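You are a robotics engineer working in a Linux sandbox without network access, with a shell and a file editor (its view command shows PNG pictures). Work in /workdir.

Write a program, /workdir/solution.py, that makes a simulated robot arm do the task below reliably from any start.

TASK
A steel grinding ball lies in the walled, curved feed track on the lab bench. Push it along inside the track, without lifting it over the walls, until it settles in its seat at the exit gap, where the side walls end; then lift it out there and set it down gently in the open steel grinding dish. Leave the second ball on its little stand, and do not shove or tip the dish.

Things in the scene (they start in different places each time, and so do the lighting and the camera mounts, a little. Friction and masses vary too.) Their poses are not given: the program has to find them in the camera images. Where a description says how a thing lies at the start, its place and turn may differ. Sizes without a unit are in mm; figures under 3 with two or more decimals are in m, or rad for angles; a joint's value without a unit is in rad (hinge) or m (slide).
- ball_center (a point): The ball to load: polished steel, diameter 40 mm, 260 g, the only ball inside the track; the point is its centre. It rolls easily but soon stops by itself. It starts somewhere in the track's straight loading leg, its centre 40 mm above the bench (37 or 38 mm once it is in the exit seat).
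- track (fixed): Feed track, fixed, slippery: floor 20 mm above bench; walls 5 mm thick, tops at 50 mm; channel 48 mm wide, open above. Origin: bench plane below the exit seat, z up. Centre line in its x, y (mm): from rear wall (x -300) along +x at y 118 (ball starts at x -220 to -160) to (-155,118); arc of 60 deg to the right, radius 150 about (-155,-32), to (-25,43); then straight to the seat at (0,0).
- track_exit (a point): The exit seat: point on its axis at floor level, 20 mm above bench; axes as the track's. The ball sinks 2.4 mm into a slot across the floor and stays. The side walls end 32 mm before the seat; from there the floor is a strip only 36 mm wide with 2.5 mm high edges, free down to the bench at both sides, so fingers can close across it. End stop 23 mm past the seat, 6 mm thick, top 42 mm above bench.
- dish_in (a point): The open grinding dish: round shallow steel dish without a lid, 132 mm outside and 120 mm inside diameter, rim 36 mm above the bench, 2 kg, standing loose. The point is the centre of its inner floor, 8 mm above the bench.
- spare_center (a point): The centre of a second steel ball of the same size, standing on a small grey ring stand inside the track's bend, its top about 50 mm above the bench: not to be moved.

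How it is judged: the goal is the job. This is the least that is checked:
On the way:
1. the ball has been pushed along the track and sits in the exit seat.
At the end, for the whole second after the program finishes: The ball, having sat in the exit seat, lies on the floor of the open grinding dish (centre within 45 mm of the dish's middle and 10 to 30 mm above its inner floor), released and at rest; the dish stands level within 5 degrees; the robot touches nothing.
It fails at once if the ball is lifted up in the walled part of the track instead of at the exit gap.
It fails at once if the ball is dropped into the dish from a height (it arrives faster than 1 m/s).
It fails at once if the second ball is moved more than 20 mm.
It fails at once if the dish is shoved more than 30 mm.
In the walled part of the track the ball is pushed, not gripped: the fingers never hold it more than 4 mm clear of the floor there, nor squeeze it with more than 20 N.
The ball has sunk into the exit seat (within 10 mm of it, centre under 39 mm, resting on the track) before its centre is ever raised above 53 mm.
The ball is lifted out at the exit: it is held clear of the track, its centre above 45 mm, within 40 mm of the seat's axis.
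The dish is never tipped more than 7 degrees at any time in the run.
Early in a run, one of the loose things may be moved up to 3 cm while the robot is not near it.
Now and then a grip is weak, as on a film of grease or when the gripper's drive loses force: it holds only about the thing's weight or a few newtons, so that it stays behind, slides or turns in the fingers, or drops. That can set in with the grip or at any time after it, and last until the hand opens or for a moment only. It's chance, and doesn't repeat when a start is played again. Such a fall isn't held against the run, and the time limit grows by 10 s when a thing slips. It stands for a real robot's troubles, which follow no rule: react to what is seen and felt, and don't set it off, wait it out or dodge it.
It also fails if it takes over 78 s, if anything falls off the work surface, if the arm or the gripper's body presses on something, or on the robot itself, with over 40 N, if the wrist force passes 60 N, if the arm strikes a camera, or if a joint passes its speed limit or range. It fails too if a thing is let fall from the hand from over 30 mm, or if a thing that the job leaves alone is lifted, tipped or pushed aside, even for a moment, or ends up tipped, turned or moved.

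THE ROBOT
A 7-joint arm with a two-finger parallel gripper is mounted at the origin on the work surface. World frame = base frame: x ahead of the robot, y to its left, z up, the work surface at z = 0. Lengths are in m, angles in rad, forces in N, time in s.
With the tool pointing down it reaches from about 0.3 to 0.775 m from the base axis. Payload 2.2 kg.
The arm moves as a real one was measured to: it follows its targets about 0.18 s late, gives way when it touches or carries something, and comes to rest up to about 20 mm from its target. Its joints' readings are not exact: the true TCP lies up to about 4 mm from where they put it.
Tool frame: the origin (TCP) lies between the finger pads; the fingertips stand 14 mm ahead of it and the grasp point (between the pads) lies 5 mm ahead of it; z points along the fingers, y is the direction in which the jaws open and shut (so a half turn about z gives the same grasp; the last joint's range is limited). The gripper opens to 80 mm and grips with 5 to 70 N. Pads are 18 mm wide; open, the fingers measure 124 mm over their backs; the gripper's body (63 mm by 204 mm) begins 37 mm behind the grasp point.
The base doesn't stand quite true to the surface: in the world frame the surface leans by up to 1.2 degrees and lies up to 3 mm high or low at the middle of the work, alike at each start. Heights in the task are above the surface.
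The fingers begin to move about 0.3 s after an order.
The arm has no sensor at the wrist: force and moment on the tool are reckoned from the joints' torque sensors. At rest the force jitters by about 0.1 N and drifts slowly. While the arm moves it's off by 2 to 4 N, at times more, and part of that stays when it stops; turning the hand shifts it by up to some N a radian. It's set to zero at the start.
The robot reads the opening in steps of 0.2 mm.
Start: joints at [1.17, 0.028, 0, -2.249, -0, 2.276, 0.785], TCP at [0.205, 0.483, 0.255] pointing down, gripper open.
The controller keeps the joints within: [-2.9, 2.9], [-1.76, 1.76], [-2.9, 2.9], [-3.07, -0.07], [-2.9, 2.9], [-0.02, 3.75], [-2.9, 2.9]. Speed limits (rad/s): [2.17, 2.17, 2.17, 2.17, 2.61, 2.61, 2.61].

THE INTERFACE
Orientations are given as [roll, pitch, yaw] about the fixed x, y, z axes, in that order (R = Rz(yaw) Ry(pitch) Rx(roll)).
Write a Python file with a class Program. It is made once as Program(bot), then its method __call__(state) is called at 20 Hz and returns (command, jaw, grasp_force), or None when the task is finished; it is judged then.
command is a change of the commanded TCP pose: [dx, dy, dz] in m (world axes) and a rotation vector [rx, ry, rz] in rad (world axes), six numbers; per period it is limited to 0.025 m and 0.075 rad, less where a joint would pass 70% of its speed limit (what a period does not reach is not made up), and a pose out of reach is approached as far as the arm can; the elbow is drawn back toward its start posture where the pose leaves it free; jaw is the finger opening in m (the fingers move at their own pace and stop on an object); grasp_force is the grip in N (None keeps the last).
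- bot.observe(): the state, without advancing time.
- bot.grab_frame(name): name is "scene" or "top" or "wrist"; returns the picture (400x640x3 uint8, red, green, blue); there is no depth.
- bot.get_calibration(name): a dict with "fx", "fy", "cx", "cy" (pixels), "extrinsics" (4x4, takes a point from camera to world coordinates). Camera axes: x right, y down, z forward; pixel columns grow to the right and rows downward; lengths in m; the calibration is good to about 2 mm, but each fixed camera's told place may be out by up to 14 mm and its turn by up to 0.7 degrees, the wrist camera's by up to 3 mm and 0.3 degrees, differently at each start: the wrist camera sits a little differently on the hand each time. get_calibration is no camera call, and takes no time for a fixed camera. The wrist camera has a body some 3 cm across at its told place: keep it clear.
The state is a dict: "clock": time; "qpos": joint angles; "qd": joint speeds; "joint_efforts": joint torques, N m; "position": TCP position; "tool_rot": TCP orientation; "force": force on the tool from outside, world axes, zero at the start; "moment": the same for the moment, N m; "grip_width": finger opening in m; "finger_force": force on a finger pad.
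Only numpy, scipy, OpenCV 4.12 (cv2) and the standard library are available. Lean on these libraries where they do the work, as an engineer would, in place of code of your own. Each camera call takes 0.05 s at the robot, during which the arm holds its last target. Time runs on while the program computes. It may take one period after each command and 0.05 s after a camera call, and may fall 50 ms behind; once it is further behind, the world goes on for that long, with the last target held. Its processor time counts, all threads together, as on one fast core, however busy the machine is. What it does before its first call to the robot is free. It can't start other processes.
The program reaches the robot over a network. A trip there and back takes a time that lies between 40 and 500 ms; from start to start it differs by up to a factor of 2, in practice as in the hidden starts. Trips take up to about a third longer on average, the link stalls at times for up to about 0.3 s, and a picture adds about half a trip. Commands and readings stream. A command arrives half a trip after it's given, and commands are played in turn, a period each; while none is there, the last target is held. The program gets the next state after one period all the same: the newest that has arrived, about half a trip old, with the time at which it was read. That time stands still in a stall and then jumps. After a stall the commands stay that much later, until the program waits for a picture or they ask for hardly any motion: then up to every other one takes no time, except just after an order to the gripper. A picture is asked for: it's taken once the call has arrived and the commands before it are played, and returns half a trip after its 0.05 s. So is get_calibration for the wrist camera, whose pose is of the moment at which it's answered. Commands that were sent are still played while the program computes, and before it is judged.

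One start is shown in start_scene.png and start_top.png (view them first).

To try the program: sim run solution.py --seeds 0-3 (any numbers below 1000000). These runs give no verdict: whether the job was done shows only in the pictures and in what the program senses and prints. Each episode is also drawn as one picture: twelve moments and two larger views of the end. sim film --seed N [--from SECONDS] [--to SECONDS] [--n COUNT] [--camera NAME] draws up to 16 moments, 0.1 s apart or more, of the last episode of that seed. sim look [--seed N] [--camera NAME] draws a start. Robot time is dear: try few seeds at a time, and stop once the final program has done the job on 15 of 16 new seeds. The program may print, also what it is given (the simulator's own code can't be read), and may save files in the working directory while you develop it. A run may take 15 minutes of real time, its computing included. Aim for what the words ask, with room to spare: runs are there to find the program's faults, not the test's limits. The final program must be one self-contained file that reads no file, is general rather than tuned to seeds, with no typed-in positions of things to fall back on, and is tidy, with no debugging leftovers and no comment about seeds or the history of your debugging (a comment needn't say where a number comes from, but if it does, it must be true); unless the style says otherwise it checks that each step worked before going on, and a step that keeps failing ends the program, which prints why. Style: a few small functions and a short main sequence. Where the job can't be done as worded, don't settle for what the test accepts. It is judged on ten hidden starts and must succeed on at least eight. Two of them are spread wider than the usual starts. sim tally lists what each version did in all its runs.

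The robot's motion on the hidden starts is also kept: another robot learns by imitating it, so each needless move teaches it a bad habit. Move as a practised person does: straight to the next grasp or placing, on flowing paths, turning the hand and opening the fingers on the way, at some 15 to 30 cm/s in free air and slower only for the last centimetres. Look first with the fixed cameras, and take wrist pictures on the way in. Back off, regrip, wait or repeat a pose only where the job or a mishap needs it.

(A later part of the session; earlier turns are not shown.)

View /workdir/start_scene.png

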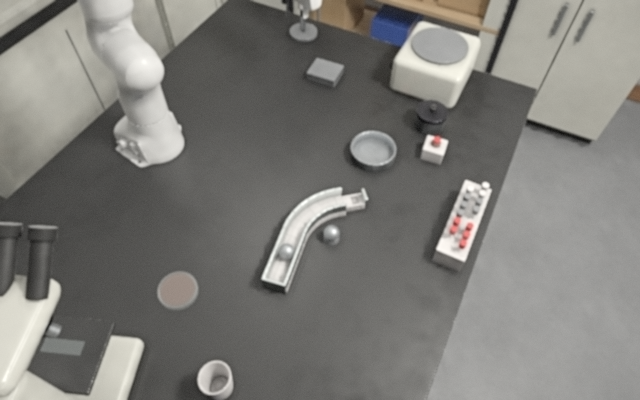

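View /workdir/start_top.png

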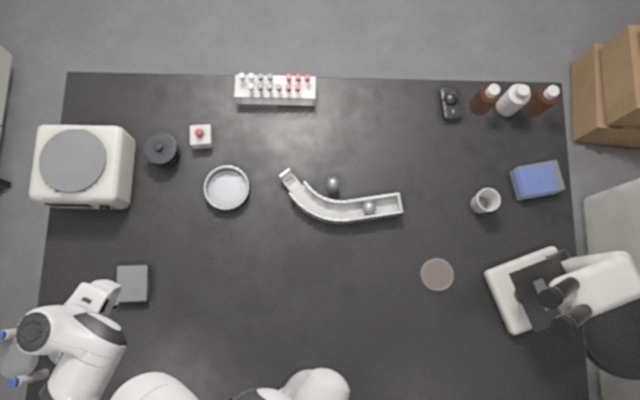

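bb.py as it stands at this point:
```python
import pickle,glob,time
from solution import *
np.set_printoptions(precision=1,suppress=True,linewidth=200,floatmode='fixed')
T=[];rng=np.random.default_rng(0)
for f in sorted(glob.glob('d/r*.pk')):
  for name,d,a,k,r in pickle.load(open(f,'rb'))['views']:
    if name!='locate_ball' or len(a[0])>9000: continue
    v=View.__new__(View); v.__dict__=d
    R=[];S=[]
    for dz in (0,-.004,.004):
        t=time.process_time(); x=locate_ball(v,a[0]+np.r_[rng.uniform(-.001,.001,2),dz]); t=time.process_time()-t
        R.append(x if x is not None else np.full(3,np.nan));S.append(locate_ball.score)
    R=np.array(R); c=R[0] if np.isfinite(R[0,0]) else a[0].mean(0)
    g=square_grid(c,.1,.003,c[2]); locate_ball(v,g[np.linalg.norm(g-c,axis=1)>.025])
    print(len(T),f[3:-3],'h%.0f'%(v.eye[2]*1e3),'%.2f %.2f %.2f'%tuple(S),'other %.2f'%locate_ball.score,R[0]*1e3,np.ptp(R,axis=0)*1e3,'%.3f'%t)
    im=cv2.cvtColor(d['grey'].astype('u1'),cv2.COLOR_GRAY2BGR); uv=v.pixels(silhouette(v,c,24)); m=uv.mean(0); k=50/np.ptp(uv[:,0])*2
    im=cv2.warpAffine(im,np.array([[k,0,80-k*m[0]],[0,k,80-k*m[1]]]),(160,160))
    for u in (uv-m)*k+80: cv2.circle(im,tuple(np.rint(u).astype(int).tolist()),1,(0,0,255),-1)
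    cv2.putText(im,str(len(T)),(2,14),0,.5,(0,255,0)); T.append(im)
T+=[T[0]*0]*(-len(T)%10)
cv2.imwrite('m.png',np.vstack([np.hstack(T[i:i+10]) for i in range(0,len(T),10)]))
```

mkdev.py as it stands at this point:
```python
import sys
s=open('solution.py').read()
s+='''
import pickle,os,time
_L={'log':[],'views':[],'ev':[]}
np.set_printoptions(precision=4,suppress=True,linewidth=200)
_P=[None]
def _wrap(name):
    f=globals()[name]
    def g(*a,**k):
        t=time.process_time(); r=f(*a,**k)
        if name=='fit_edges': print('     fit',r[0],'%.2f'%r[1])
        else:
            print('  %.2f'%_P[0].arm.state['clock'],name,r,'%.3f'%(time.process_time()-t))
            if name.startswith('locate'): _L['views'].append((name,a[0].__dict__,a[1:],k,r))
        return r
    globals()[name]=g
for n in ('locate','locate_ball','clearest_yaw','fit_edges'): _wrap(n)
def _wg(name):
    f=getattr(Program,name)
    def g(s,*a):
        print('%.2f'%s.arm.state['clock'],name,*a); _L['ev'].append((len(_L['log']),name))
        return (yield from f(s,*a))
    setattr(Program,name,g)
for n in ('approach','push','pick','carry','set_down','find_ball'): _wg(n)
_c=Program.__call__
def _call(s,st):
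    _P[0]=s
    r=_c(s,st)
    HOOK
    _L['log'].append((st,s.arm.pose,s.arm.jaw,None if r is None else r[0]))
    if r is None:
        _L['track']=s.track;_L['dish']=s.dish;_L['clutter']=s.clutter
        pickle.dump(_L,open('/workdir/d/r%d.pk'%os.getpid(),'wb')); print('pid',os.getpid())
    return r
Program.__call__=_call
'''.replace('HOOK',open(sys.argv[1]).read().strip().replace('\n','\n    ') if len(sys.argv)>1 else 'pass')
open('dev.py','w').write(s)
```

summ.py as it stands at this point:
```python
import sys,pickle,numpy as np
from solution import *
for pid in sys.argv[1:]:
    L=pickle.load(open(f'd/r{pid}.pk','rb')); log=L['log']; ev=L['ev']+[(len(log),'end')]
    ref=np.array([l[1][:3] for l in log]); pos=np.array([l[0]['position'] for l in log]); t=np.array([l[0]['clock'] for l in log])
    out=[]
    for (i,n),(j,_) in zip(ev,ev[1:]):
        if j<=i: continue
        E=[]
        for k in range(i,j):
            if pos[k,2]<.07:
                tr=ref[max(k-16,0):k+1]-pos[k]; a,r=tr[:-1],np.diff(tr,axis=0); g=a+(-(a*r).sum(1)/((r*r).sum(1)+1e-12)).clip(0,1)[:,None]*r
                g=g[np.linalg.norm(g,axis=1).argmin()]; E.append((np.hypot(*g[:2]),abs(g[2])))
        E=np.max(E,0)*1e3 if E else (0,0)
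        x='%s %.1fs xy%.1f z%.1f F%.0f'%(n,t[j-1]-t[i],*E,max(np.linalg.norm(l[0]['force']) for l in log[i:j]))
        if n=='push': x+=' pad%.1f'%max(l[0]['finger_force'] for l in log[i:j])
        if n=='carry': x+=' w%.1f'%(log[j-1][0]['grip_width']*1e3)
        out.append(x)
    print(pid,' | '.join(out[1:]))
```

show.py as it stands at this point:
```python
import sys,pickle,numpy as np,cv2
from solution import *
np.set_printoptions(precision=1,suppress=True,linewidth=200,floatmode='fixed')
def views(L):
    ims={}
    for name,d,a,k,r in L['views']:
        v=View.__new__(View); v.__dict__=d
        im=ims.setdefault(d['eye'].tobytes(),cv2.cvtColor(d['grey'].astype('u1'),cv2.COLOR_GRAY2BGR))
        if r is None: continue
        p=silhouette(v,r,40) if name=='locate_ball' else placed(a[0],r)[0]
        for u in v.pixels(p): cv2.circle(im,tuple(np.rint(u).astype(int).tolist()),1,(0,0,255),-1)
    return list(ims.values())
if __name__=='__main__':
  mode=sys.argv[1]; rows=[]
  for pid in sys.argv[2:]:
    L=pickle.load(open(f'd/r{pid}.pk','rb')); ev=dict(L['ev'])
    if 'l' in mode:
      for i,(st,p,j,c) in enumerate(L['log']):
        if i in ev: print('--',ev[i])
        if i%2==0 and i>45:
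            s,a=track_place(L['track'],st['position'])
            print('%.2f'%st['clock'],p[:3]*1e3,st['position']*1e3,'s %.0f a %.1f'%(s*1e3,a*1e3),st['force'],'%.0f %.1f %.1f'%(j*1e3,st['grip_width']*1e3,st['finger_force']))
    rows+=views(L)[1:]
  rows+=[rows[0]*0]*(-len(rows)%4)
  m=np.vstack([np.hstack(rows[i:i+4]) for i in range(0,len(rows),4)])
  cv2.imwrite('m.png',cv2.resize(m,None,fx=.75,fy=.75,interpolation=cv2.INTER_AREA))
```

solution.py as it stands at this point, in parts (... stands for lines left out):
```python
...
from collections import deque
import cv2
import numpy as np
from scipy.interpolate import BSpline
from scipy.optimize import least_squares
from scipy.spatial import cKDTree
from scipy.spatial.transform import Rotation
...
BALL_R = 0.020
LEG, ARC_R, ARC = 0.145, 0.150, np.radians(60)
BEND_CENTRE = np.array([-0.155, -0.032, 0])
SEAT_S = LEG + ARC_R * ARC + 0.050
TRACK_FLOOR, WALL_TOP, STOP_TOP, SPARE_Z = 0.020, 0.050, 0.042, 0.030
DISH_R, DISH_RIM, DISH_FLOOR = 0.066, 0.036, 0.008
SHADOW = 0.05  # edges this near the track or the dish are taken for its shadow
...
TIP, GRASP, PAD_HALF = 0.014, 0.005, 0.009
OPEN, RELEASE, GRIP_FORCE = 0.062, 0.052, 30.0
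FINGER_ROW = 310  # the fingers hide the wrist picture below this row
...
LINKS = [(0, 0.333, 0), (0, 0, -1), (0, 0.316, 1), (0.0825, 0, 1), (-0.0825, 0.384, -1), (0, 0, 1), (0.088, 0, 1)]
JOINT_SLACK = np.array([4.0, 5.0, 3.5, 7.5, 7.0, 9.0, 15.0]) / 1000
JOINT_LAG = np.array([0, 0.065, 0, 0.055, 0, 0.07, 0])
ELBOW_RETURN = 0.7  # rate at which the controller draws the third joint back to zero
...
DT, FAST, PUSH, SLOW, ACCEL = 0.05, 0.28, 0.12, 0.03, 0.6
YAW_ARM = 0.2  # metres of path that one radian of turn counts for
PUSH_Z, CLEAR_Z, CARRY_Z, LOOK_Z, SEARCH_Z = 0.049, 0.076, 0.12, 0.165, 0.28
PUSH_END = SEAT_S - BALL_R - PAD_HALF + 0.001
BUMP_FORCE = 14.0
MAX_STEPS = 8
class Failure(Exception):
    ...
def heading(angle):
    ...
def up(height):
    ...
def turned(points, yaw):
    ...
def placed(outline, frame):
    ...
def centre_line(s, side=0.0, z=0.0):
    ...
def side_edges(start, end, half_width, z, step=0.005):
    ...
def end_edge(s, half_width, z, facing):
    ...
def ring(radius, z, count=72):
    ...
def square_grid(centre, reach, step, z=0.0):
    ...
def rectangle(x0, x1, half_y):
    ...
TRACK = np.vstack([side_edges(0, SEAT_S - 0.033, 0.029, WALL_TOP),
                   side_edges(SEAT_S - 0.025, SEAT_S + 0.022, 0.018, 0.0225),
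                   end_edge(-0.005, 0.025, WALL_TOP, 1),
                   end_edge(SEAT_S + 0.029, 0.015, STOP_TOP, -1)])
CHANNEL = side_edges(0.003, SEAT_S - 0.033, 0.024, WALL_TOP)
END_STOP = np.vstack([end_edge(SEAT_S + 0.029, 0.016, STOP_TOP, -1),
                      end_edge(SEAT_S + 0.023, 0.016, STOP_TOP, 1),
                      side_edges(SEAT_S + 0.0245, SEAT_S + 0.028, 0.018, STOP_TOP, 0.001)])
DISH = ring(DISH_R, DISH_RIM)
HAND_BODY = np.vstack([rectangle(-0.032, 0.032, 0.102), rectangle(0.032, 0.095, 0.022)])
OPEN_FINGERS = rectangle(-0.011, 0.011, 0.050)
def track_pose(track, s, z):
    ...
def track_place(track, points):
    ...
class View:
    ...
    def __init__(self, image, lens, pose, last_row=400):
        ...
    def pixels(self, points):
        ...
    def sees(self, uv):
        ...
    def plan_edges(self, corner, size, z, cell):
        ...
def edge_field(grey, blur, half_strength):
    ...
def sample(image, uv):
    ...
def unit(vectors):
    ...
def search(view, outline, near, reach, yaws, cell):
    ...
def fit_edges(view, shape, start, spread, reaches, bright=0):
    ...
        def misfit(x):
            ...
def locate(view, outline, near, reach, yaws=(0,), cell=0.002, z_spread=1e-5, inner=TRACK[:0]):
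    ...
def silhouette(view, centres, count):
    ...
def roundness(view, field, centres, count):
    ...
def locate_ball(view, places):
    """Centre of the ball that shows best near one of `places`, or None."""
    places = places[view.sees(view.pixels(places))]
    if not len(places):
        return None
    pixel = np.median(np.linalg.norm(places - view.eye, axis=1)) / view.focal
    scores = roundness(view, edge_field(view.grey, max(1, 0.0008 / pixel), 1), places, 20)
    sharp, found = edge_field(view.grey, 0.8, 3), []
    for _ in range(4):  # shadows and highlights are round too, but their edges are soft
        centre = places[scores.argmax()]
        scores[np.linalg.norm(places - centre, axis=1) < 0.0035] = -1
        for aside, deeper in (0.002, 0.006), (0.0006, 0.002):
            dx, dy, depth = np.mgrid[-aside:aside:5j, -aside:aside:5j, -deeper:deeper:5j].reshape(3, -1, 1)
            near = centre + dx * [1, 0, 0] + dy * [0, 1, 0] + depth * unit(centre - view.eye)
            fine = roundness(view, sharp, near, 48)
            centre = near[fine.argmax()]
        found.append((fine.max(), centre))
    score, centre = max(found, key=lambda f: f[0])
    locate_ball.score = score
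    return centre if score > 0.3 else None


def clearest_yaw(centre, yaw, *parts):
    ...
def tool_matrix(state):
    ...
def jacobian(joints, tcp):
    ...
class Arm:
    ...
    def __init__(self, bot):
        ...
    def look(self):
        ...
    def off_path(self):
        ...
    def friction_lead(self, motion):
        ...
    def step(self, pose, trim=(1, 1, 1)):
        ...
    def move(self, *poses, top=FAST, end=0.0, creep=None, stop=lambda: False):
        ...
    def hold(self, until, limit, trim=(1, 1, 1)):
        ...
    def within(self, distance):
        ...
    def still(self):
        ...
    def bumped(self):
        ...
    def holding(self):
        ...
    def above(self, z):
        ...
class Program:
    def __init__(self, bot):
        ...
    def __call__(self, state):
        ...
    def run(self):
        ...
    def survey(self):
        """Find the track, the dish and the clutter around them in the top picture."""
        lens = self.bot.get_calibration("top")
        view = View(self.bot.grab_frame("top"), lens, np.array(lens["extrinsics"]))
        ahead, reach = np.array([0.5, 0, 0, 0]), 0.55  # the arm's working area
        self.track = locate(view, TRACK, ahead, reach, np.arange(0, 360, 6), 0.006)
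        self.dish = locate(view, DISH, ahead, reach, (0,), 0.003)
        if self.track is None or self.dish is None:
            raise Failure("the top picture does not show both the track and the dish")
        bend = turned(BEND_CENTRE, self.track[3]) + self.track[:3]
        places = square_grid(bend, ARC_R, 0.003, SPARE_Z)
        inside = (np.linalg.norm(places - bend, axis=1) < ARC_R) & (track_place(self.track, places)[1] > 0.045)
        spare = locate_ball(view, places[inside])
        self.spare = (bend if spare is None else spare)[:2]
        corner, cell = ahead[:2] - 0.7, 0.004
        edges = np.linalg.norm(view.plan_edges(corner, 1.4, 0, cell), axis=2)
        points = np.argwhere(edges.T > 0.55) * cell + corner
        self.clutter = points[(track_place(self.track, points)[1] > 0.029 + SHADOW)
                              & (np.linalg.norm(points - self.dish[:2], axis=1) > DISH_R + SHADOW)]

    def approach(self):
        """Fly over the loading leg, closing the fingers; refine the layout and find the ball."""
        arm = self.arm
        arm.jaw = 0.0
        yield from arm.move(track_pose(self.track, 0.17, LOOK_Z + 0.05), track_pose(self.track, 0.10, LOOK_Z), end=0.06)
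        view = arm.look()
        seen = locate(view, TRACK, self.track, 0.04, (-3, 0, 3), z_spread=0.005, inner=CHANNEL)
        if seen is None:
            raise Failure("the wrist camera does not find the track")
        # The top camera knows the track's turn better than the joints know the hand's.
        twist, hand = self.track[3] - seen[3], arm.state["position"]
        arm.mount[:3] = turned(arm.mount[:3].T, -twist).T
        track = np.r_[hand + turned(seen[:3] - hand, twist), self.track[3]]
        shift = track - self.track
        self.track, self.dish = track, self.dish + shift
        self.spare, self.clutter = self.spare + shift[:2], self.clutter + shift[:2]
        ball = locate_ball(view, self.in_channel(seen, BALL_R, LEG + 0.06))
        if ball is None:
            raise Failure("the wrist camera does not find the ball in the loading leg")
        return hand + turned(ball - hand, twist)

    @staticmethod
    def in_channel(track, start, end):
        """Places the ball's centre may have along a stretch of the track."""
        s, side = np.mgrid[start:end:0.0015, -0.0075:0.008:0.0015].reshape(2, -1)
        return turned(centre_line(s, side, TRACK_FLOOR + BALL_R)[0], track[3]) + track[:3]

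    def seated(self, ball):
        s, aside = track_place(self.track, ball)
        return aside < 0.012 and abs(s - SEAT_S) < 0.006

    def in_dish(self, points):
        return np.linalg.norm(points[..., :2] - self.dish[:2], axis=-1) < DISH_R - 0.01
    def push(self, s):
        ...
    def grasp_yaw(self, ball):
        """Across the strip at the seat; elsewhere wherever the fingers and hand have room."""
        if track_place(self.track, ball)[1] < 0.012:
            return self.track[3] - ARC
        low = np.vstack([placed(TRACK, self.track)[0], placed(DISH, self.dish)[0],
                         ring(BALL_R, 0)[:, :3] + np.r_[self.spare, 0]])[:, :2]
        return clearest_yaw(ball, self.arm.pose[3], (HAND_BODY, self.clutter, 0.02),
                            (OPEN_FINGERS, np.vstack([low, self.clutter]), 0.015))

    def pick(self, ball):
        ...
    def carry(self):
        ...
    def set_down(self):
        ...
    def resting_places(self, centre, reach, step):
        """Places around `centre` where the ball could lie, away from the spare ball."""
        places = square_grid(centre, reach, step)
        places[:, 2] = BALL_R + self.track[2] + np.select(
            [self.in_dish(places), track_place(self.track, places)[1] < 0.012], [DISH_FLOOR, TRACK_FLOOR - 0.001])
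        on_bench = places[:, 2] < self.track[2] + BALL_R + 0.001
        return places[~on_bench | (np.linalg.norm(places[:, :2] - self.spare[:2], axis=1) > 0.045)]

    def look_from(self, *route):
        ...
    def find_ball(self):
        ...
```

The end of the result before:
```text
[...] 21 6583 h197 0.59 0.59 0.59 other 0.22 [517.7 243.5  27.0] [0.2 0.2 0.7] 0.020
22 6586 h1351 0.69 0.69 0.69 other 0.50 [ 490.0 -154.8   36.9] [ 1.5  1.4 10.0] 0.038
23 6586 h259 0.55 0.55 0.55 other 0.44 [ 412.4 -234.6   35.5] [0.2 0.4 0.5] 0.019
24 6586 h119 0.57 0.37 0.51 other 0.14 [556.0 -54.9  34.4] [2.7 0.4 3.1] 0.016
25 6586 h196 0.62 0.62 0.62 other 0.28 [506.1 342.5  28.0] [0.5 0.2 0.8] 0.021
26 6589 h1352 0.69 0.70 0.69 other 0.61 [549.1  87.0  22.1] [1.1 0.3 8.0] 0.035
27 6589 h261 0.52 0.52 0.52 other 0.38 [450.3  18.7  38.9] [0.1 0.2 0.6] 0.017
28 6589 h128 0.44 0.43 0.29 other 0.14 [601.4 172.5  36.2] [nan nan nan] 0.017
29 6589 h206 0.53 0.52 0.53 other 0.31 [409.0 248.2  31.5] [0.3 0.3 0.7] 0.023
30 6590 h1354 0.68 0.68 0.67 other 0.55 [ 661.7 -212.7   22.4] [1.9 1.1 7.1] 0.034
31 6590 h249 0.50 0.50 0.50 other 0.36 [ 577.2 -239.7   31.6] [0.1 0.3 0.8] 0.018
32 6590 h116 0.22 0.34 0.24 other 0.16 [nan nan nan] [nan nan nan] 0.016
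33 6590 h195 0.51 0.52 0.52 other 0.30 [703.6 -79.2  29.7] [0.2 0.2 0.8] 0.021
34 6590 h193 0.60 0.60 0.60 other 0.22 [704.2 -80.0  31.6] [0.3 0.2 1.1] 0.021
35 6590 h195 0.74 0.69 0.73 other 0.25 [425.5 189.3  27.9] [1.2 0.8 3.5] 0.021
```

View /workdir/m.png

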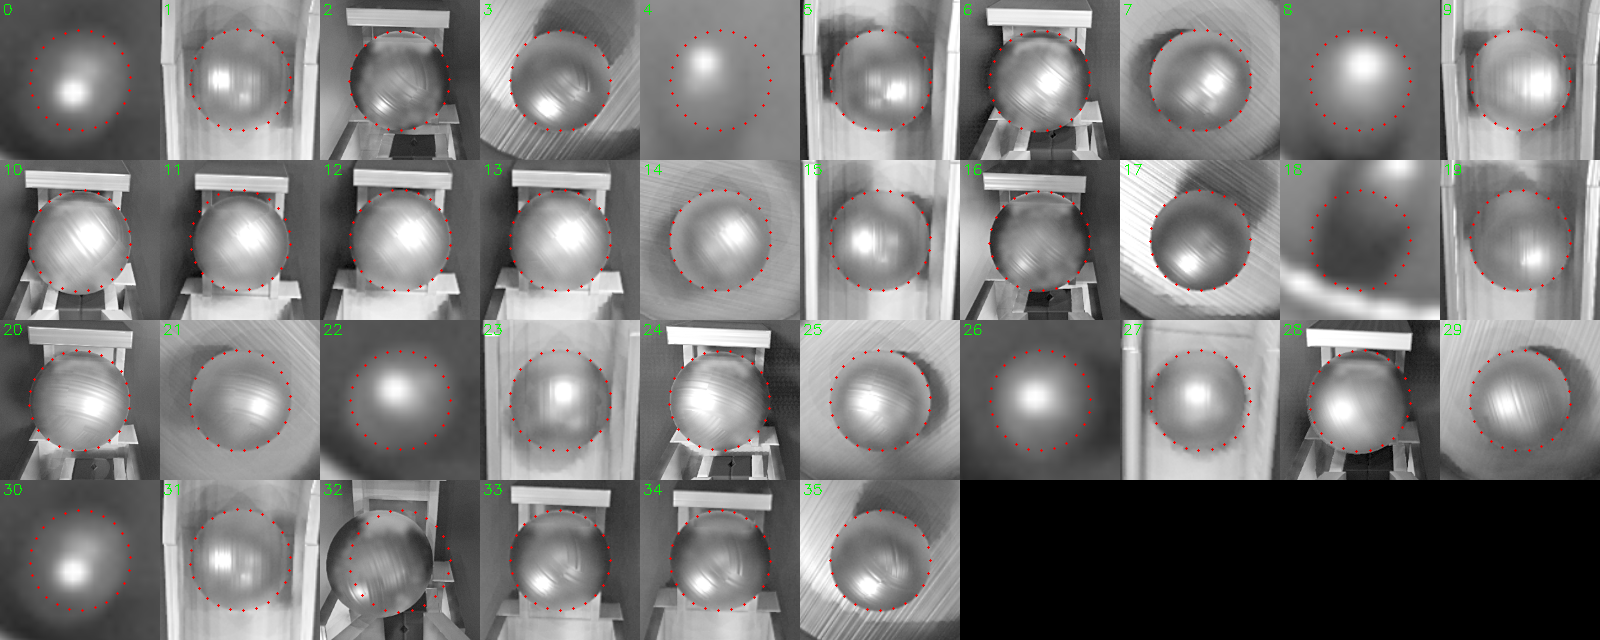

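```bash
cd /workdir; python3 - <<'E'
s=open('solution.py').read()
def rep(a,b):
    global s
    assert s.count(a)==1,a
    s=s.replace(a,b)
rep("""    scores = roundness(view, edge_field(view.grey, max(1, 0.0008 / pixel), 1), places, 20)
    sharp, found = edge_field(view.grey, 0.8, 3), []
""","""    soft, sharp = edge_field(view.grey, max(1, 0.0006 / pixel), 2), edge_field(view.grey, 0.8, 3)
    scores, found = roundness(view, soft, places, 24), []
""")
rep("for aside, deeper in (0.002, 0.006), (0.0006, 0.002):","for field, aside, deeper in (soft, 0.002, 0.006), (soft, 0.0008, 0.003), (sharp, 0.0004, 0.0015):")
rep("roundness(view, sharp, near, 48)","roundness(view, field, near, 48)")
rep("score > 0.3 else","score > 0.38 else")
a=s.index("        bend = turned(BEND"); b=s.index("        corner, cell = ahead")
s=s[:a]+s[b:]
rep("""        self.spare, self.clutter = self.spare + shift[:2], self.clutter + shift[:2]
""","""        self.clutter += shift[:2]
        bend = self.inside_bend()
        spare = locate_ball(view, bend)
        self.spare = (bend if spare is None else spare[None])[:, :2]  # where it may be
""")
rep("""    def seated(self""","""    def inside_bend(self):
        \"\"\"Places the spare ball's centre may have.\"\"\"
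        radius, angle = np.mgrid[0.02:ARC_R - 0.045:0.003, -0.4:ARC + 0.2:0.03].reshape(2, -1)
        places = BEND_CENTRE + radius[:, None] * heading(np.pi / 2 - angle) + [0, 0, SPARE_Z]
        return turned(places, self.track[3]) + self.track[:3]

    def seated(self""")
rep("""        low = np.vstack([placed(TRACK, self.track)[0], placed(DISH, self.dish)[0],
                         ring(BALL_R, 0)[:, :3] + np.r_[self.spare, 0]])[:, :2]
""","""        low = np.vstack([placed(TRACK, self.track)[0], placed(DISH, self.dish)[0]])[:, :2]
""")
rep("(OPEN_FINGERS, np.vstack([low, self.clutter]), 0.015))","(OPEN_FINGERS, np.vstack([low, self.clutter]), 0.015),\n                            (OPEN_FINGERS, self.spare, BALL_R + 0.02))")
rep("""        on_bench = places[:, 2] < self.track[2] + BALL_R + 0.001
        return places[~on_bench | (np.linalg.norm(places[:, :2] - self.spare[:2], axis=1) > 0.045)]
""","""        return places[cKDTree(self.spare).query(places[:, :2])[0] > 0.035]
""")
open('solution.py','w').write(s)
E
python3 bb.py | grep -v h13
cat > hook.txt <<'E'
if r is not None and _L['ev'] and _L['ev'][-1][1]=='carry' and sum(e[1]=='carry' for e in _L['ev'])==1:
    if len(_L['log'])-_L['ev'][-1][0]>=DROP and s.arm.holding() and not _L.get('dropped'): r=(r[0],.045,r[2])
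    if st['grip_width']>.043: _L['dropped']=1
E
sed 's/DROP/10/' hook.txt > h.txt; python3 mkdev.py h.txt && python3 -m py_compile dev.py && sim run dev.py --seeds 14,17 > out.txt; grep -v '   fit' out.txt
```

```text
1 10225 h244 0.48 0.48 0.48 other 0.36 [ 575.9 -240.3   32.3] [0.1 0.2 0.7] 0.020
2 10225 h121 0.59 0.59 0.58 other 0.15 [704.5 -76.7  33.2] [0.2 0.1 0.1] 0.017
3 10225 h198 0.65 0.65 0.65 other 0.28 [419.7 187.0  26.5] [0.3 0.2 0.6] 0.022
5 10227 h248 0.58 0.59 0.59 other 0.75 [525.1  -8.1  35.4] [0.4 1.1 3.3] 0.020
6 10227 h127 0.55 0.55 0.55 other 0.15 [629.5 176.7  38.3] [0.1 0.1 0.1] 0.017
7 10227 h201 0.65 0.65 0.64 other 0.28 [607.9 338.7  29.0] [0.1 0.1 0.1] 0.023
9 10228 h247 0.58 0.58 0.58 other 0.49 [558.0 -10.2  35.0] [0.2 0.2 0.4] 0.019
10 10228 h125 0.63 0.64 0.63 other 0.14 [708.5 125.8  33.2] [0.3 0.2 1.3] 0.016
11 10228 h198 0.56 0.56 0.57 other 0.31 [707.5 124.8  31.9] [0.2 0.1 0.5] 0.022
12 10228 h196 0.60 0.61 0.61 other 0.26 [708.6 124.0  33.4] [0.3 0.1 1.0] 0.023
13 10228 h197 0.56 0.56 0.56 other 0.24 [708.2 123.9  32.1] [0.0 0.1 0.2] 0.022
14 10228 h200 0.65 0.65 0.65 other 0.25 [491.4 379.1  29.3] [0.1 0.0 0.2] 0.022
15 5720 h260 0.53 0.53 0.53 other 0.39 [449.6 -66.2  33.9] [0.1 0.4 0.3] 0.019
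16 5720 h124 0.61 0.61 0.61 other 0.21 [622.9  82.5  34.9] [0.2 0.1 0.6] 0.018
17 5720 h203 0.78 0.78 0.78 other 0.39 [506.4 408.3  28.4] [0.2 0.1 0.2] 0.028
19 6583 h251 0.56 0.56 0.56 other 0.62 [ 515.0 -270.0   32.0] [0.2 0.1 0.1] 0.019
20 6583 h118 0.59 0.57 0.59 other 0.11 [614.8 -69.2  35.4] [0.1 0.0 0.1] 0.018
21 6583 h197 0.59 0.59 0.59 other 0.23 [517.8 243.5  27.5] [0.2 0.3 0.6] 0.023
23 6586 h259 0.55 0.55 0.55 other 0.45 [ 412.5 -234.8   35.0] [0.1 0.6 1.4] 0.019
24 6586 h119 0.57 0.57 0.58 other 0.15 [555.8 -55.0  34.4] [0.1 0.0 0.2] 0.018
25 6586 h196 0.63 0.62 0.62 other 0.29 [506.2 342.5  28.4] [0.3 0.2 0.6] 0.022
27 6589 h261 0.52 0.52 0.52 other 0.38 [450.1  19.0  39.9] [0.1 0.5 0.9] 0.020
28 6589 h128 0.45 0.43 0.29 other 0.17 [602.0 172.9  38.0] [nan nan nan] 0.018
29 6589 h206 0.53 0.53 0.53 other 0.27 [409.3 248.3  32.0] [0.2 0.0 0.2] 0.025
31 6590 h249 0.50 0.50 0.50 other 0.37 [ 577.1 -239.9   30.6] [0.2 0.1 0.4] 0.019
32 6590 h116 0.33 0.33 0.61 other 0.18 [nan nan nan] [nan nan nan] 0.018
33 6590 h195 0.52 0.52 0.31 other 0.32 [703.6 -79.2  30.4] [nan nan nan] 0.023
34 6590 h193 0.61 0.61 0.61 other 0.26 [704.2 -80.1  31.1] [0.1 0.1 0.6] 0.022
35 6590 h195 0.74 0.74 0.74 other 0.26 [425.3 189.2  27.6] [0.2 0.1 0.6] 0.023
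seed 14: ran (23.25 s, 0.56 s of it while the program computed)
  peaks (forces smoothed over 0.04 s; joint_speed as a share of its limit): {'wrist_N': 17.98, 'joint_speed': 0.59}
  printed:
      0.04 locate [ 0.6138 -0.053   0.      1.6737] 0.213
      0.04 locate [0.5127 0.2597 0.     0.0002] 0.024
    0.04 approach
      3.87 locate [ 0.6198 -0.0783 -0.0021  1.6398] 0.026
      3.87 locate_ball [ 0.6005 -0.2146  0.0203] 0.036
      3.87 locate_ball [ 0.5147 -0.2697  0.0338] 0.024
    3.87 push 0.1165
      8.46 locate [ 0.6144 -0.0696 -0.0021  1.6778] 0.006
      8.46 locate_ball [ 0.6146 -0.0698  0.0352] 0.028
    8.46 pick [ 0.6146 -0.0698  0.0352]
    10.41 carry
      10.41 clearest_yaw 0.6265281302778822 0.012
    12.01 find_ball
      12.38 locate_ball None 0.024
      13.59 locate [ 0.5191  0.2377 -0.0021 -0.0032] 0.007
      13.59 locate_ball [0.5394 0.1505 0.0179] 0.091
      13.59 clearest_yaw 1.7609921440741965 0.024
      15.17 locate_ball [0.5391 0.1565 0.0214] 0.024
      15.17 clearest_yaw 1.7609921440741965 0.020
      15.63 locate_ball [0.54   0.1586 0.0241] 0.024
    15.63 pick [0.54   0.1586 0.0241]
      15.63 clearest_yaw 1.7609921440741965 0.020
    18.23 carry
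      18.23 clearest_yaw 1.7609921440741965 0.011
      19.39 locate [ 0.5172  0.2444 -0.0009 -0.0109] 0.007
    19.39 set_down
    20.84 find_ball
      21.86 locate_ball [0.5188 0.2403 0.0266] 0.027
    Done: the ball lies in the dish.
    pid 12747
seed 17: ran (23.03 s, 0.64 s of it while the program computed)
  peaks (forces smoothed over 0.04 s; joint_speed as a share of its limit): {'wrist_N': 9.37, 'joint_speed': 0.45}
  printed:
      0.03 locate [0.6281 0.0403 0.     1.3731] 0.251
      0.03 locate [0.3534 0.2605 0.     0.0009] 0.032
    0.03 approach
      3.42 locate [ 0.6483  0.0183 -0.0005  1.345 ] 0.018
      3.42 locate_ball [ 0.6063 -0.1029  0.0236] 0.028
      3.42 locate_ball [ 0.4866 -0.159   0.0369] 0.020
    3.42 push 0.091
      7.63 locate [ 0.6461  0.0269 -0.0005  1.3655] 0.004
      7.63 locate_ball [0.646  0.0258 0.0368] 0.020
    7.63 pick [0.646  0.0258 0.0368]
    9.53 carry
      9.53 clearest_yaw 0.3259098125911075 0.019
    11.08 find_ball
      11.49 locate_ball None 0.032
      12.63 locate [ 0.3721  0.2416 -0.0005 -0.0024] 0.011
      12.63 locate_ball [0.4476 0.1891 0.0254] 0.084
      12.63 clearest_yaw -0.5467548134060572 0.036
      14.09 locate_ball [0.4446 0.1952 0.0236] 0.020
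      14.09 clearest_yaw -0.5467548134060572 0.028
      14.64 locate_ball [0.4442 0.195  0.0243] 0.024
    14.64 pick [0.4442 0.195  0.0243]
      14.64 clearest_yaw -0.5467548134060572 0.036
    17.39 carry
      17.39 clearest_yaw -0.5467548134060572 0.015
      18.65 locate [ 0.3672  0.2485 -0.0019 -0.1048] 0.007
    18.65 set_down
    20.55 find_ball
      21.65 locate_ball [0.3677 0.25   0.0315] 0.028
    Done: the ball lies in the dish.
    pid 12748
seed 14 drawn, picture: /workdir/pics/film_17_14.png
seed 17 drawn, picture: /workdir/pics/film_17_17.png
2 run
```

```bash
cd /workdir; python3 summ.py 12747 12748; python3 show.py l 12747 | sed -n '/-- carry/,$p'; python3 show.py v 12747 12748
```

View /workdir/m.png

```text
12747 push 4.5s xy8.5 z5.6 F4 pad1.0 | pick 2.1s xy4.7 z1.2 F5 | carry 1.5s xy2.8 z0.1 F7 w36.5 | find_ball 3.4s xy0.0 z0.0 F5 | pick 2.7s xy7.7 z7.3 F3 | carry 0.9s xy1.4 z4.9 F7 w38.1 | set_down 1.6s xy6.7 z2.0 F49 | find_ball 0.9s xy2.6 z2.4 F4
12748 push 4.2s xy7.5 z8.3 F5 pad0.3 | pick 2.0s xy5.1 z2.0 F4 | carry 1.5s xy4.0 z0.0 F6 w35.0 | find_ball 3.4s xy0.0 z0.0 F6 | pick 2.8s xy8.7 z2.8 F6 | carry 0.9s xy2.8 z0.8 F8 w38.8 | set_down 2.1s xy5.9 z7.9 F12 | find_ball 0.9s xy5.1 z7.3 F7
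-- carry
10.41 [614.6 -69.8  39.7] [617.2 -69.5  39.8] s 354 a 1.4 [-2.3  1.0 -0.3] 0 39.0 28.0
10.51 [614.6 -69.8  47.2] [617.3 -68.9  39.7] s 354 a 0.9 [-3.7  0.2 -0.0] 0 38.8 30.0
10.61 [614.6 -69.8  60.7] [617.2 -69.0  39.7] s 354 a 0.9 [-3.6  0.3  0.3] 0 38.8 30.0
10.71 [614.6 -69.8  80.2] [616.8 -69.1  39.9] s 354 a 0.7 [-1.7  0.2 -3.2] 0 38.8 30.0
10.81 [614.3 -68.8 105.5] [615.8 -70.0  42.4] s 353 a 0.9 [-2.4  1.2 -5.8] 0 38.8 30.0
10.91 [606.4 -45.2 116.7] [616.4 -70.9  52.8] s 352 a 2.0 [-0.6  1.3 -5.0] 0 38.8 30.0
11.01 [597.7 -18.8 120.0] [618.4 -70.4  73.3] s 354 a 2.8 [ 0.1  1.8 -6.7] 0 38.8 30.0
11.11 [588.9   7.8 121.2] [619.6 -65.3  98.9] s 358 a 0.7 [ 0.2 -1.5 -4.2] 0 38.8 30.0
11.21 [580.1  34.3 121.2] [615.3 -49.0 116.0] s 364 a 16.4 [-0.4 -1.9 -3.2] 0 38.8 30.0
11.31 [571.3  60.9 120.8] [605.1 -22.0 121.3] s 372 a 44.2 [ 0.1 -1.4 -2.9] 0 39.7 2.2
11.41 [562.5  87.5 120.3] [594.5   9.3 120.9] s 375 a 76.2 [ 0.9  0.6 -1.5] 0 44.3 0.0
11.51 [553.7 114.1 119.9] [583.8  39.9 118.8] s 375 a 108.1 [-0.1  0.1  0.8] 0 44.9 0.0
11.61 [544.9 140.6 119.5] [573.0  67.7 116.6] s 375 a 137.8 [ 0.5  0.0 -0.4] 0 44.9 0.0
11.71 [536.1 167.2 119.0] [562.6  93.5 115.1] s 375 a 165.6 [ 0.7 -0.4 -1.3] 0 44.9 0.0
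11.81 [528.1 191.1 118.7] [552.7 118.8 114.7] s 375 a 192.8 [-0.3 -1.8 -1.6] 0 44.9 0.0
11.91 [521.7 210.5 118.3] [543.0 144.6 115.1] s 375 a 220.2 [-0.3 -0.4 -1.6] 0 40.9 0.0
-- find_ball
12.01 [519.0 218.5 118.2] [533.5 170.7 115.8] s 375 a 247.9 [ 0.1 -0.4 -1.6] 0 31.8 0.0
12.11 [519.0 218.5 118.2] [524.8 195.1 116.3] s 375 a 273.7 [ 0.4  1.0 -1.2] 0 21.8 0.0
12.21 [519.0 218.5 119.7] [517.3 214.8 116.4] s 375 a 294.8 [-1.4  1.6 -1.3] 0 11.8 0.0
12.47 [519.0 218.5 127.2] [514.8 222.3 117.4] s 375 a 302.7 [-0.3  1.6 -0.7] 0 0.5 0.0
12.57 [519.0 218.5 140.7] [515.9 220.1 118.0] s 375 a 300.3 [-0.2  2.0 -2.1] 0 0.5 0.0
12.68 [519.0 218.5 160.2] [517.7 219.3 122.0] s 375 a 298.8 [-0.4  1.3 -2.4] 0 0.5 0.0
12.78 [519.0 218.5 185.7] [518.5 218.7 131.0] s 375 a 298.0 [-0.7  2.8 -2.5] 0 0.5 0.0
12.88 [519.0 218.5 213.2] [519.1 218.4 146.9] s 375 a 297.5 [-0.8  2.7 -2.1] 0 0.5 0.0
12.97 [519.0 218.5 236.5] [519.9 218.3 170.2] s 375 a 297.0 [-0.4  2.6 -2.2] 0 0.5 0.0
13.07 [519.0 218.5 255.1] [520.5 217.9 199.5] s 375 a 296.4 [-0.2  3.6 -3.3] 0 0.5 0.0
13.18 [519.0 218.5 268.8] [520.3 217.3 229.7] s 375 a 295.9 [ 0.0  2.1 -1.9] 0 0.5 0.0
13.28 [519.0 218.5 277.6] [519.1 216.4 255.0] s 375 a 295.6 [-1.2  2.5 -1.4] 0 0.5 0.0
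13.38 [519.0 218.5 280.0] [517.8 215.6 272.9] s 375 a 295.3 [-1.4  2.2 -0.9] 0 0.5 0.0
13.80 [519.4 217.2 276.8] [517.1 215.1 288.6] s 375 a 295.2 [-2.0  0.7 -2.4] 0 0.5 0.0
13.90 [520.4 214.0 269.3] [517.1 215.1 288.6] s 375 a 295.1 [-1.9  0.7 -2.3] 0 0.5 0.0
14.00 [521.9 209.1 257.5] [516.9 215.0 287.2] s 375 a 295.1 [-1.1  0.9  0.0] 0 0.5 0.0
14.10 [523.9 202.3 241.4] [515.8 213.3 279.5] s 375 a 294.0 [-0.3  1.7  0.5] 0 0.5 0.0
14.20 [526.4 194.1 221.8] [516.7 210.2 266.7] s 375 a 290.8 [-1.2  2.3  0.4] 0 0.5 0.0
14.30 [528.9 185.7 201.8] [519.0 205.7 250.0] s 375 a 285.8 [0.3 2.1 0.5] 0 0.5 0.0
14.40 [531.4 177.3 181.8] [521.9 199.7 230.1] s 375 a 279.1 [ 1.4  1.5 -1.3] 0 0.5 0.0
14.50 [533.8 169.2 162.5] [524.6 192.8 208.5] s 375 a 271.8 [-0.6  2.6 -1.3] 0 0.5 0.0
14.60 [535.9 162.5 146.4] [527.2 184.9 186.9] s 375 a 263.4 [-0.7  1.6 -0.7] 0 0.5 0.0
14.70 [537.5 157.1 133.7] [529.9 176.0 166.4] s 375 a 254.2 [-0.5  0.5  1.8] 0 0.5 0.0
14.80 [538.6 153.3 124.5] [532.3 167.1 148.0] s 375 a 245.1 [-1.1  0.4 -1.5] 0 0.5 0.0
14.90 [539.3 150.9 118.9] [534.5 159.1 133.1] s 375 a 237.0 [0.4 1.0 0.0] 0 0.5 0.0
15.00 [539.4 152.0 117.9] [536.2 152.6 122.1] s 375 a 230.4 [-0.3  0.2  0.6] 0 0.5 0.0
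15.27 [539.1 156.5 117.9] [538.2 145.1 112.2] s 375 a 222.7 [ 0.5 -0.2  1.0] 0 0.5 0.0
15.37 [539.1 156.5 117.9] [538.2 146.1 112.3] s 375 a 223.5 [ 0.4 -0.9  0.1] 0 0.5 0.0
-- pick
15.47 [539.1 156.5 117.9] [538.8 149.9 113.5] s 375 a 226.8 [ 0.1 -1.2 -0.5] 62 0.5 0.0
15.78 [539.1 156.5 117.9] [543.4 154.9 118.0] s 375 a 229.5 [-0.5 -1.9 -0.5] 62 0.5 0.0
15.88 [539.1 156.5 117.9] [543.4 154.9 118.0] s 375 a 229.5 [-0.8 -1.6 -0.6] 62 0.5 0.0
15.98 [539.1 156.5 117.9] [543.4 154.9 118.0] s 375 a 229.5 [-0.8 -1.4 -0.7] 62 0.5 0.0
16.08 [539.1 156.5 117.9] [543.4 155.0 118.0] s 375 a 229.5 [-0.8 -1.3 -0.7] 62 1.1 0.0
16.18 [539.1 156.5 117.9] [543.4 155.0 118.0] s 375 a 229.6 [-0.7 -1.5 -0.5] 62 8.9 0.0
16.28 [539.1 156.5 117.9] [543.3 155.5 118.0] s 375 a 230.1 [-0.4 -1.9 -0.6] 62 18.6 0.0
16.38 [539.3 156.9 113.4] [543.0 156.3 118.0] s 375 a 230.9 [-0.0 -2.1 -0.7] 62 28.6 0.0
16.48 [539.6 157.6 103.0] [542.8 157.2 118.0] s 375 a 231.8 [ 0.2 -2.5 -0.5] 62 38.6 0.0
16.58 [539.9 158.4  87.9] [542.6 158.0 118.0] s 375 a 232.7 [ 0.1 -2.5 -0.4] 62 48.6 0.0
16.68 [540.0 158.6  76.4] [542.4 158.5 116.0] s 375 a 233.2 [ 0.8 -1.5  1.2] 62 58.3 0.0
16.78 [540.0 158.6  69.4] [541.8 158.9 107.4] s 375 a 233.8 [-0.1 -0.5  2.8] 62 61.5 0.0
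16.88 [540.0 158.6  56.5] [540.3 159.2  92.9] s 375 a 234.6 [ 0.5 -1.4  1.4] 62 62.0 0.0
16.98 [540.0 158.6  45.5] [538.3 158.9  79.3] s 375 a 235.2 [ 1.9 -0.3  1.5] 62 62.0 0.0
17.08 [540.0 158.6  37.6] [536.9 158.5  68.1] s 375 a 235.3 [1.2 1.1 1.1] 62 62.0 0.0
17.18 [540.0 158.6  31.9] [535.4 157.8  56.8] s 375 a 235.3 [1.3 1.2 1.2] 62 62.0 0.0
17.28 [540.0 158.6  27.8] [533.6 156.9  46.6] s 375 a 235.3 [-0.5  2.0  0.5] 62 62.0 0.0
17.38 [540.0 158.6  27.1] [532.7 156.4  39.1] s 375 a 235.3 [-0.1  1.3  0.7] 62 62.0 0.0
17.48 [540.0 158.6  27.1] [533.1 156.4  34.5] s 375 a 235.1 [-0.2  1.1  1.6] 62 62.0 0.0
17.58 [540.0 158.6  27.1] [534.4 156.7  32.4] s 375 a 234.8 [-0.3  1.0  1.1] 0 62.0 0.0
17.68 [540.0 158.6  27.1] [536.5 157.3  32.6] s 375 a 234.4 [-1.0  1.0  0.7] 0 62.0 0.0
17.78 [540.0 158.6  27.1] [538.5 157.8  33.7] s 375 a 234.1 [-1.5  1.0 -0.4] 0 62.0 0.0
17.88 [540.0 158.6  27.1] [539.9 158.2  34.5] s 375 a 233.9 [-2.1  0.8 -0.8] 0 62.0 0.0
17.98 [540.0 158.6  27.1] [540.8 158.5  34.7] s 375 a 233.8 [-2.3  0.7 -0.6] 0 61.3 0.0
18.08 [540.0 158.6  27.1] [541.3 158.6  34.6] s 375 a 233.7 [-2.0  0.4 -0.8] 0 53.6 0.0
18.18 [540.0 158.6  27.1] [541.3 158.6  34.0] s 375 a 233.7 [-1.7  0.3 -0.3] 0 43.8 0.1
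-- carry
18.28 [540.0 158.6  31.6] [541.4 158.6  33.6] s 375 a 233.7 [-2.1  0.1  0.9] 0 38.6 30.0
18.38 [540.0 158.6  42.1] [541.4 158.6  33.5] s 375 a 233.7 [-2.3  0.0  1.9] 0 38.6 30.0
18.48 [540.0 158.6  58.6] [541.4 158.6  33.6] s 375 a 233.7 [-0.6  0.2  0.9] 0 38.6 30.0
18.58 [540.0 158.6  81.1] [540.6 158.5  34.3] s 375 a 233.9 [-0.5 -0.1 -0.2] 0 38.6 30.0
18.68 [539.7 160.0 108.4] [539.6 158.4  39.8] s 375 a 234.2 [-0.4 -0.6 -6.1] 0 38.1 29.8
18.78 [534.1 181.0 121.2] [539.8 158.3  52.4] s 375 a 234.1 [-1.0  0.3 -6.4] 0 38.1 29.8
18.88 [528.4 202.5 120.1] [541.8 158.4  74.7] s 375 a 233.3 [ 0.7 -0.7 -5.6] 0 38.1 29.8
18.98 [523.9 219.5 119.0] [543.4 162.7 102.1] s 375 a 236.7 [-0.0 -2.2 -3.1] 0 38.1 29.8
19.08 [520.7 231.8 118.3] [542.1 178.4 119.2] s 375 a 251.7 [ 1.1 -2.4 -1.5] 0 38.1 29.8
19.18 [519.1 237.7 117.9] [534.5 201.4 120.7] s 375 a 275.9 [ 1.7 -0.3 -2.6] 0 38.1 29.8
-- set_down
19.44 [518.6 239.5 108.6] [513.7 241.7 111.6] s 375 a 321.0 [ 0.3  1.8 -2.5] 0 38.1 29.8
19.54 [517.9 242.0  93.3] [512.6 243.5 111.0] s 375 a 323.1 [ 1.4  0.4 -2.5] 0 38.1 29.8
19.64 [517.3 244.2  75.3] [514.7 243.1 110.2] s 375 a 322.0 [-0.6  1.1 -1.3] 0 38.1 29.8
19.74 [517.2 244.4  62.1] [517.1 242.6 103.4] s 375 a 320.6 [ 0.3  1.1 -0.5] 0 38.1 29.8
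19.84 [517.2 244.4  52.6] [517.5 242.0  87.8] s 375 a 319.9 [-0.1  0.4 -2.1] 0 38.1 29.8
19.94 [517.2 244.4  45.8] [515.4 241.0  68.1] s 375 a 319.8 [-0.7  0.9 -3.0] 0 38.1 29.8
20.04 [517.2 244.4  40.8] [513.1 239.9  51.2] s 375 a 319.7 [-0.8  1.1 -3.4] 0 38.1 29.8
20.14 [517.2 244.4  40.8] [514.2 240.3  45.3] s 375 a 319.6 [-0.9  0.9 -0.9] 0 38.1 29.9
20.24 [517.2 244.4  40.8] [515.9 241.0  45.1] s 375 a 319.6 [-2.1  0.4  2.5] 0 38.1 30.0
20.34 [517.2 244.4  40.8] [517.0 241.5  45.2] s 375 a 319.6 [-2.6 -0.0  1.0] 52 38.1 30.0
20.44 [517.2 244.4  40.8] [517.7 241.8  45.2] s 375 a 319.6 [-2.9 -0.1  1.2] 52 38.1 30.0
20.54 [517.2 244.4  40.8] [518.2 242.1  45.2] s 375 a 319.7 [-2.8  0.0  1.3] 52 38.1 30.0
20.64 [517.2 244.4  40.8] [518.6 242.3  45.2] s 375 a 319.8 [-2.8  0.0  1.4] 52 38.1 30.0
20.74 [517.2 244.4  40.8] [518.7 242.4  45.2] s 375 a 319.9 [-2.6  0.3  1.1] 52 39.0 4.5
-- find_ball
20.84 [517.2 244.4  42.3] [518.8 242.5  44.7] s 375 a 319.9 [-2.0  0.7  0.0] 52 46.5 0.0
20.94 [517.2 244.4  49.8] [518.8 242.6  43.6] s 375 a 320.0 [-1.6  0.8  0.5] 52 51.3 0.0
21.04 [517.2 244.4  63.3] [519.0 242.7  43.1] s 375 a 320.0 [-1.4  0.6  0.1] 52 52.0 0.0
21.14 [517.2 244.4  82.4] [518.9 242.8  43.5] s 375 a 320.2 [-1.0  0.8  0.5] 52 52.0 0.0
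21.24 [517.2 244.4  99.1] [517.7 242.9  46.9] s 375 a 320.7 [-0.8  1.0 -2.1] 52 52.0 0.0
21.34 [517.2 244.4 110.9] [518.0 243.8  58.5] s 375 a 321.4 [ 0.4  1.3 -3.7] 52 52.0 0.0
21.44 [517.2 244.4 117.5] [519.8 244.8  77.8] s 375 a 321.7 [ 0.7  0.3 -2.4] 52 52.0 0.0
21.54 [517.2 244.4 117.9] [521.9 245.3  97.7] s 375 a 321.4 [ 0.1 -0.4 -0.5] 52 52.0 0.0
21.64 [517.2 244.4 117.9] [523.2 245.7 112.1] s 375 a 321.4 [ 1.3  2.0 -1.6] 52 52.0 0.0
```

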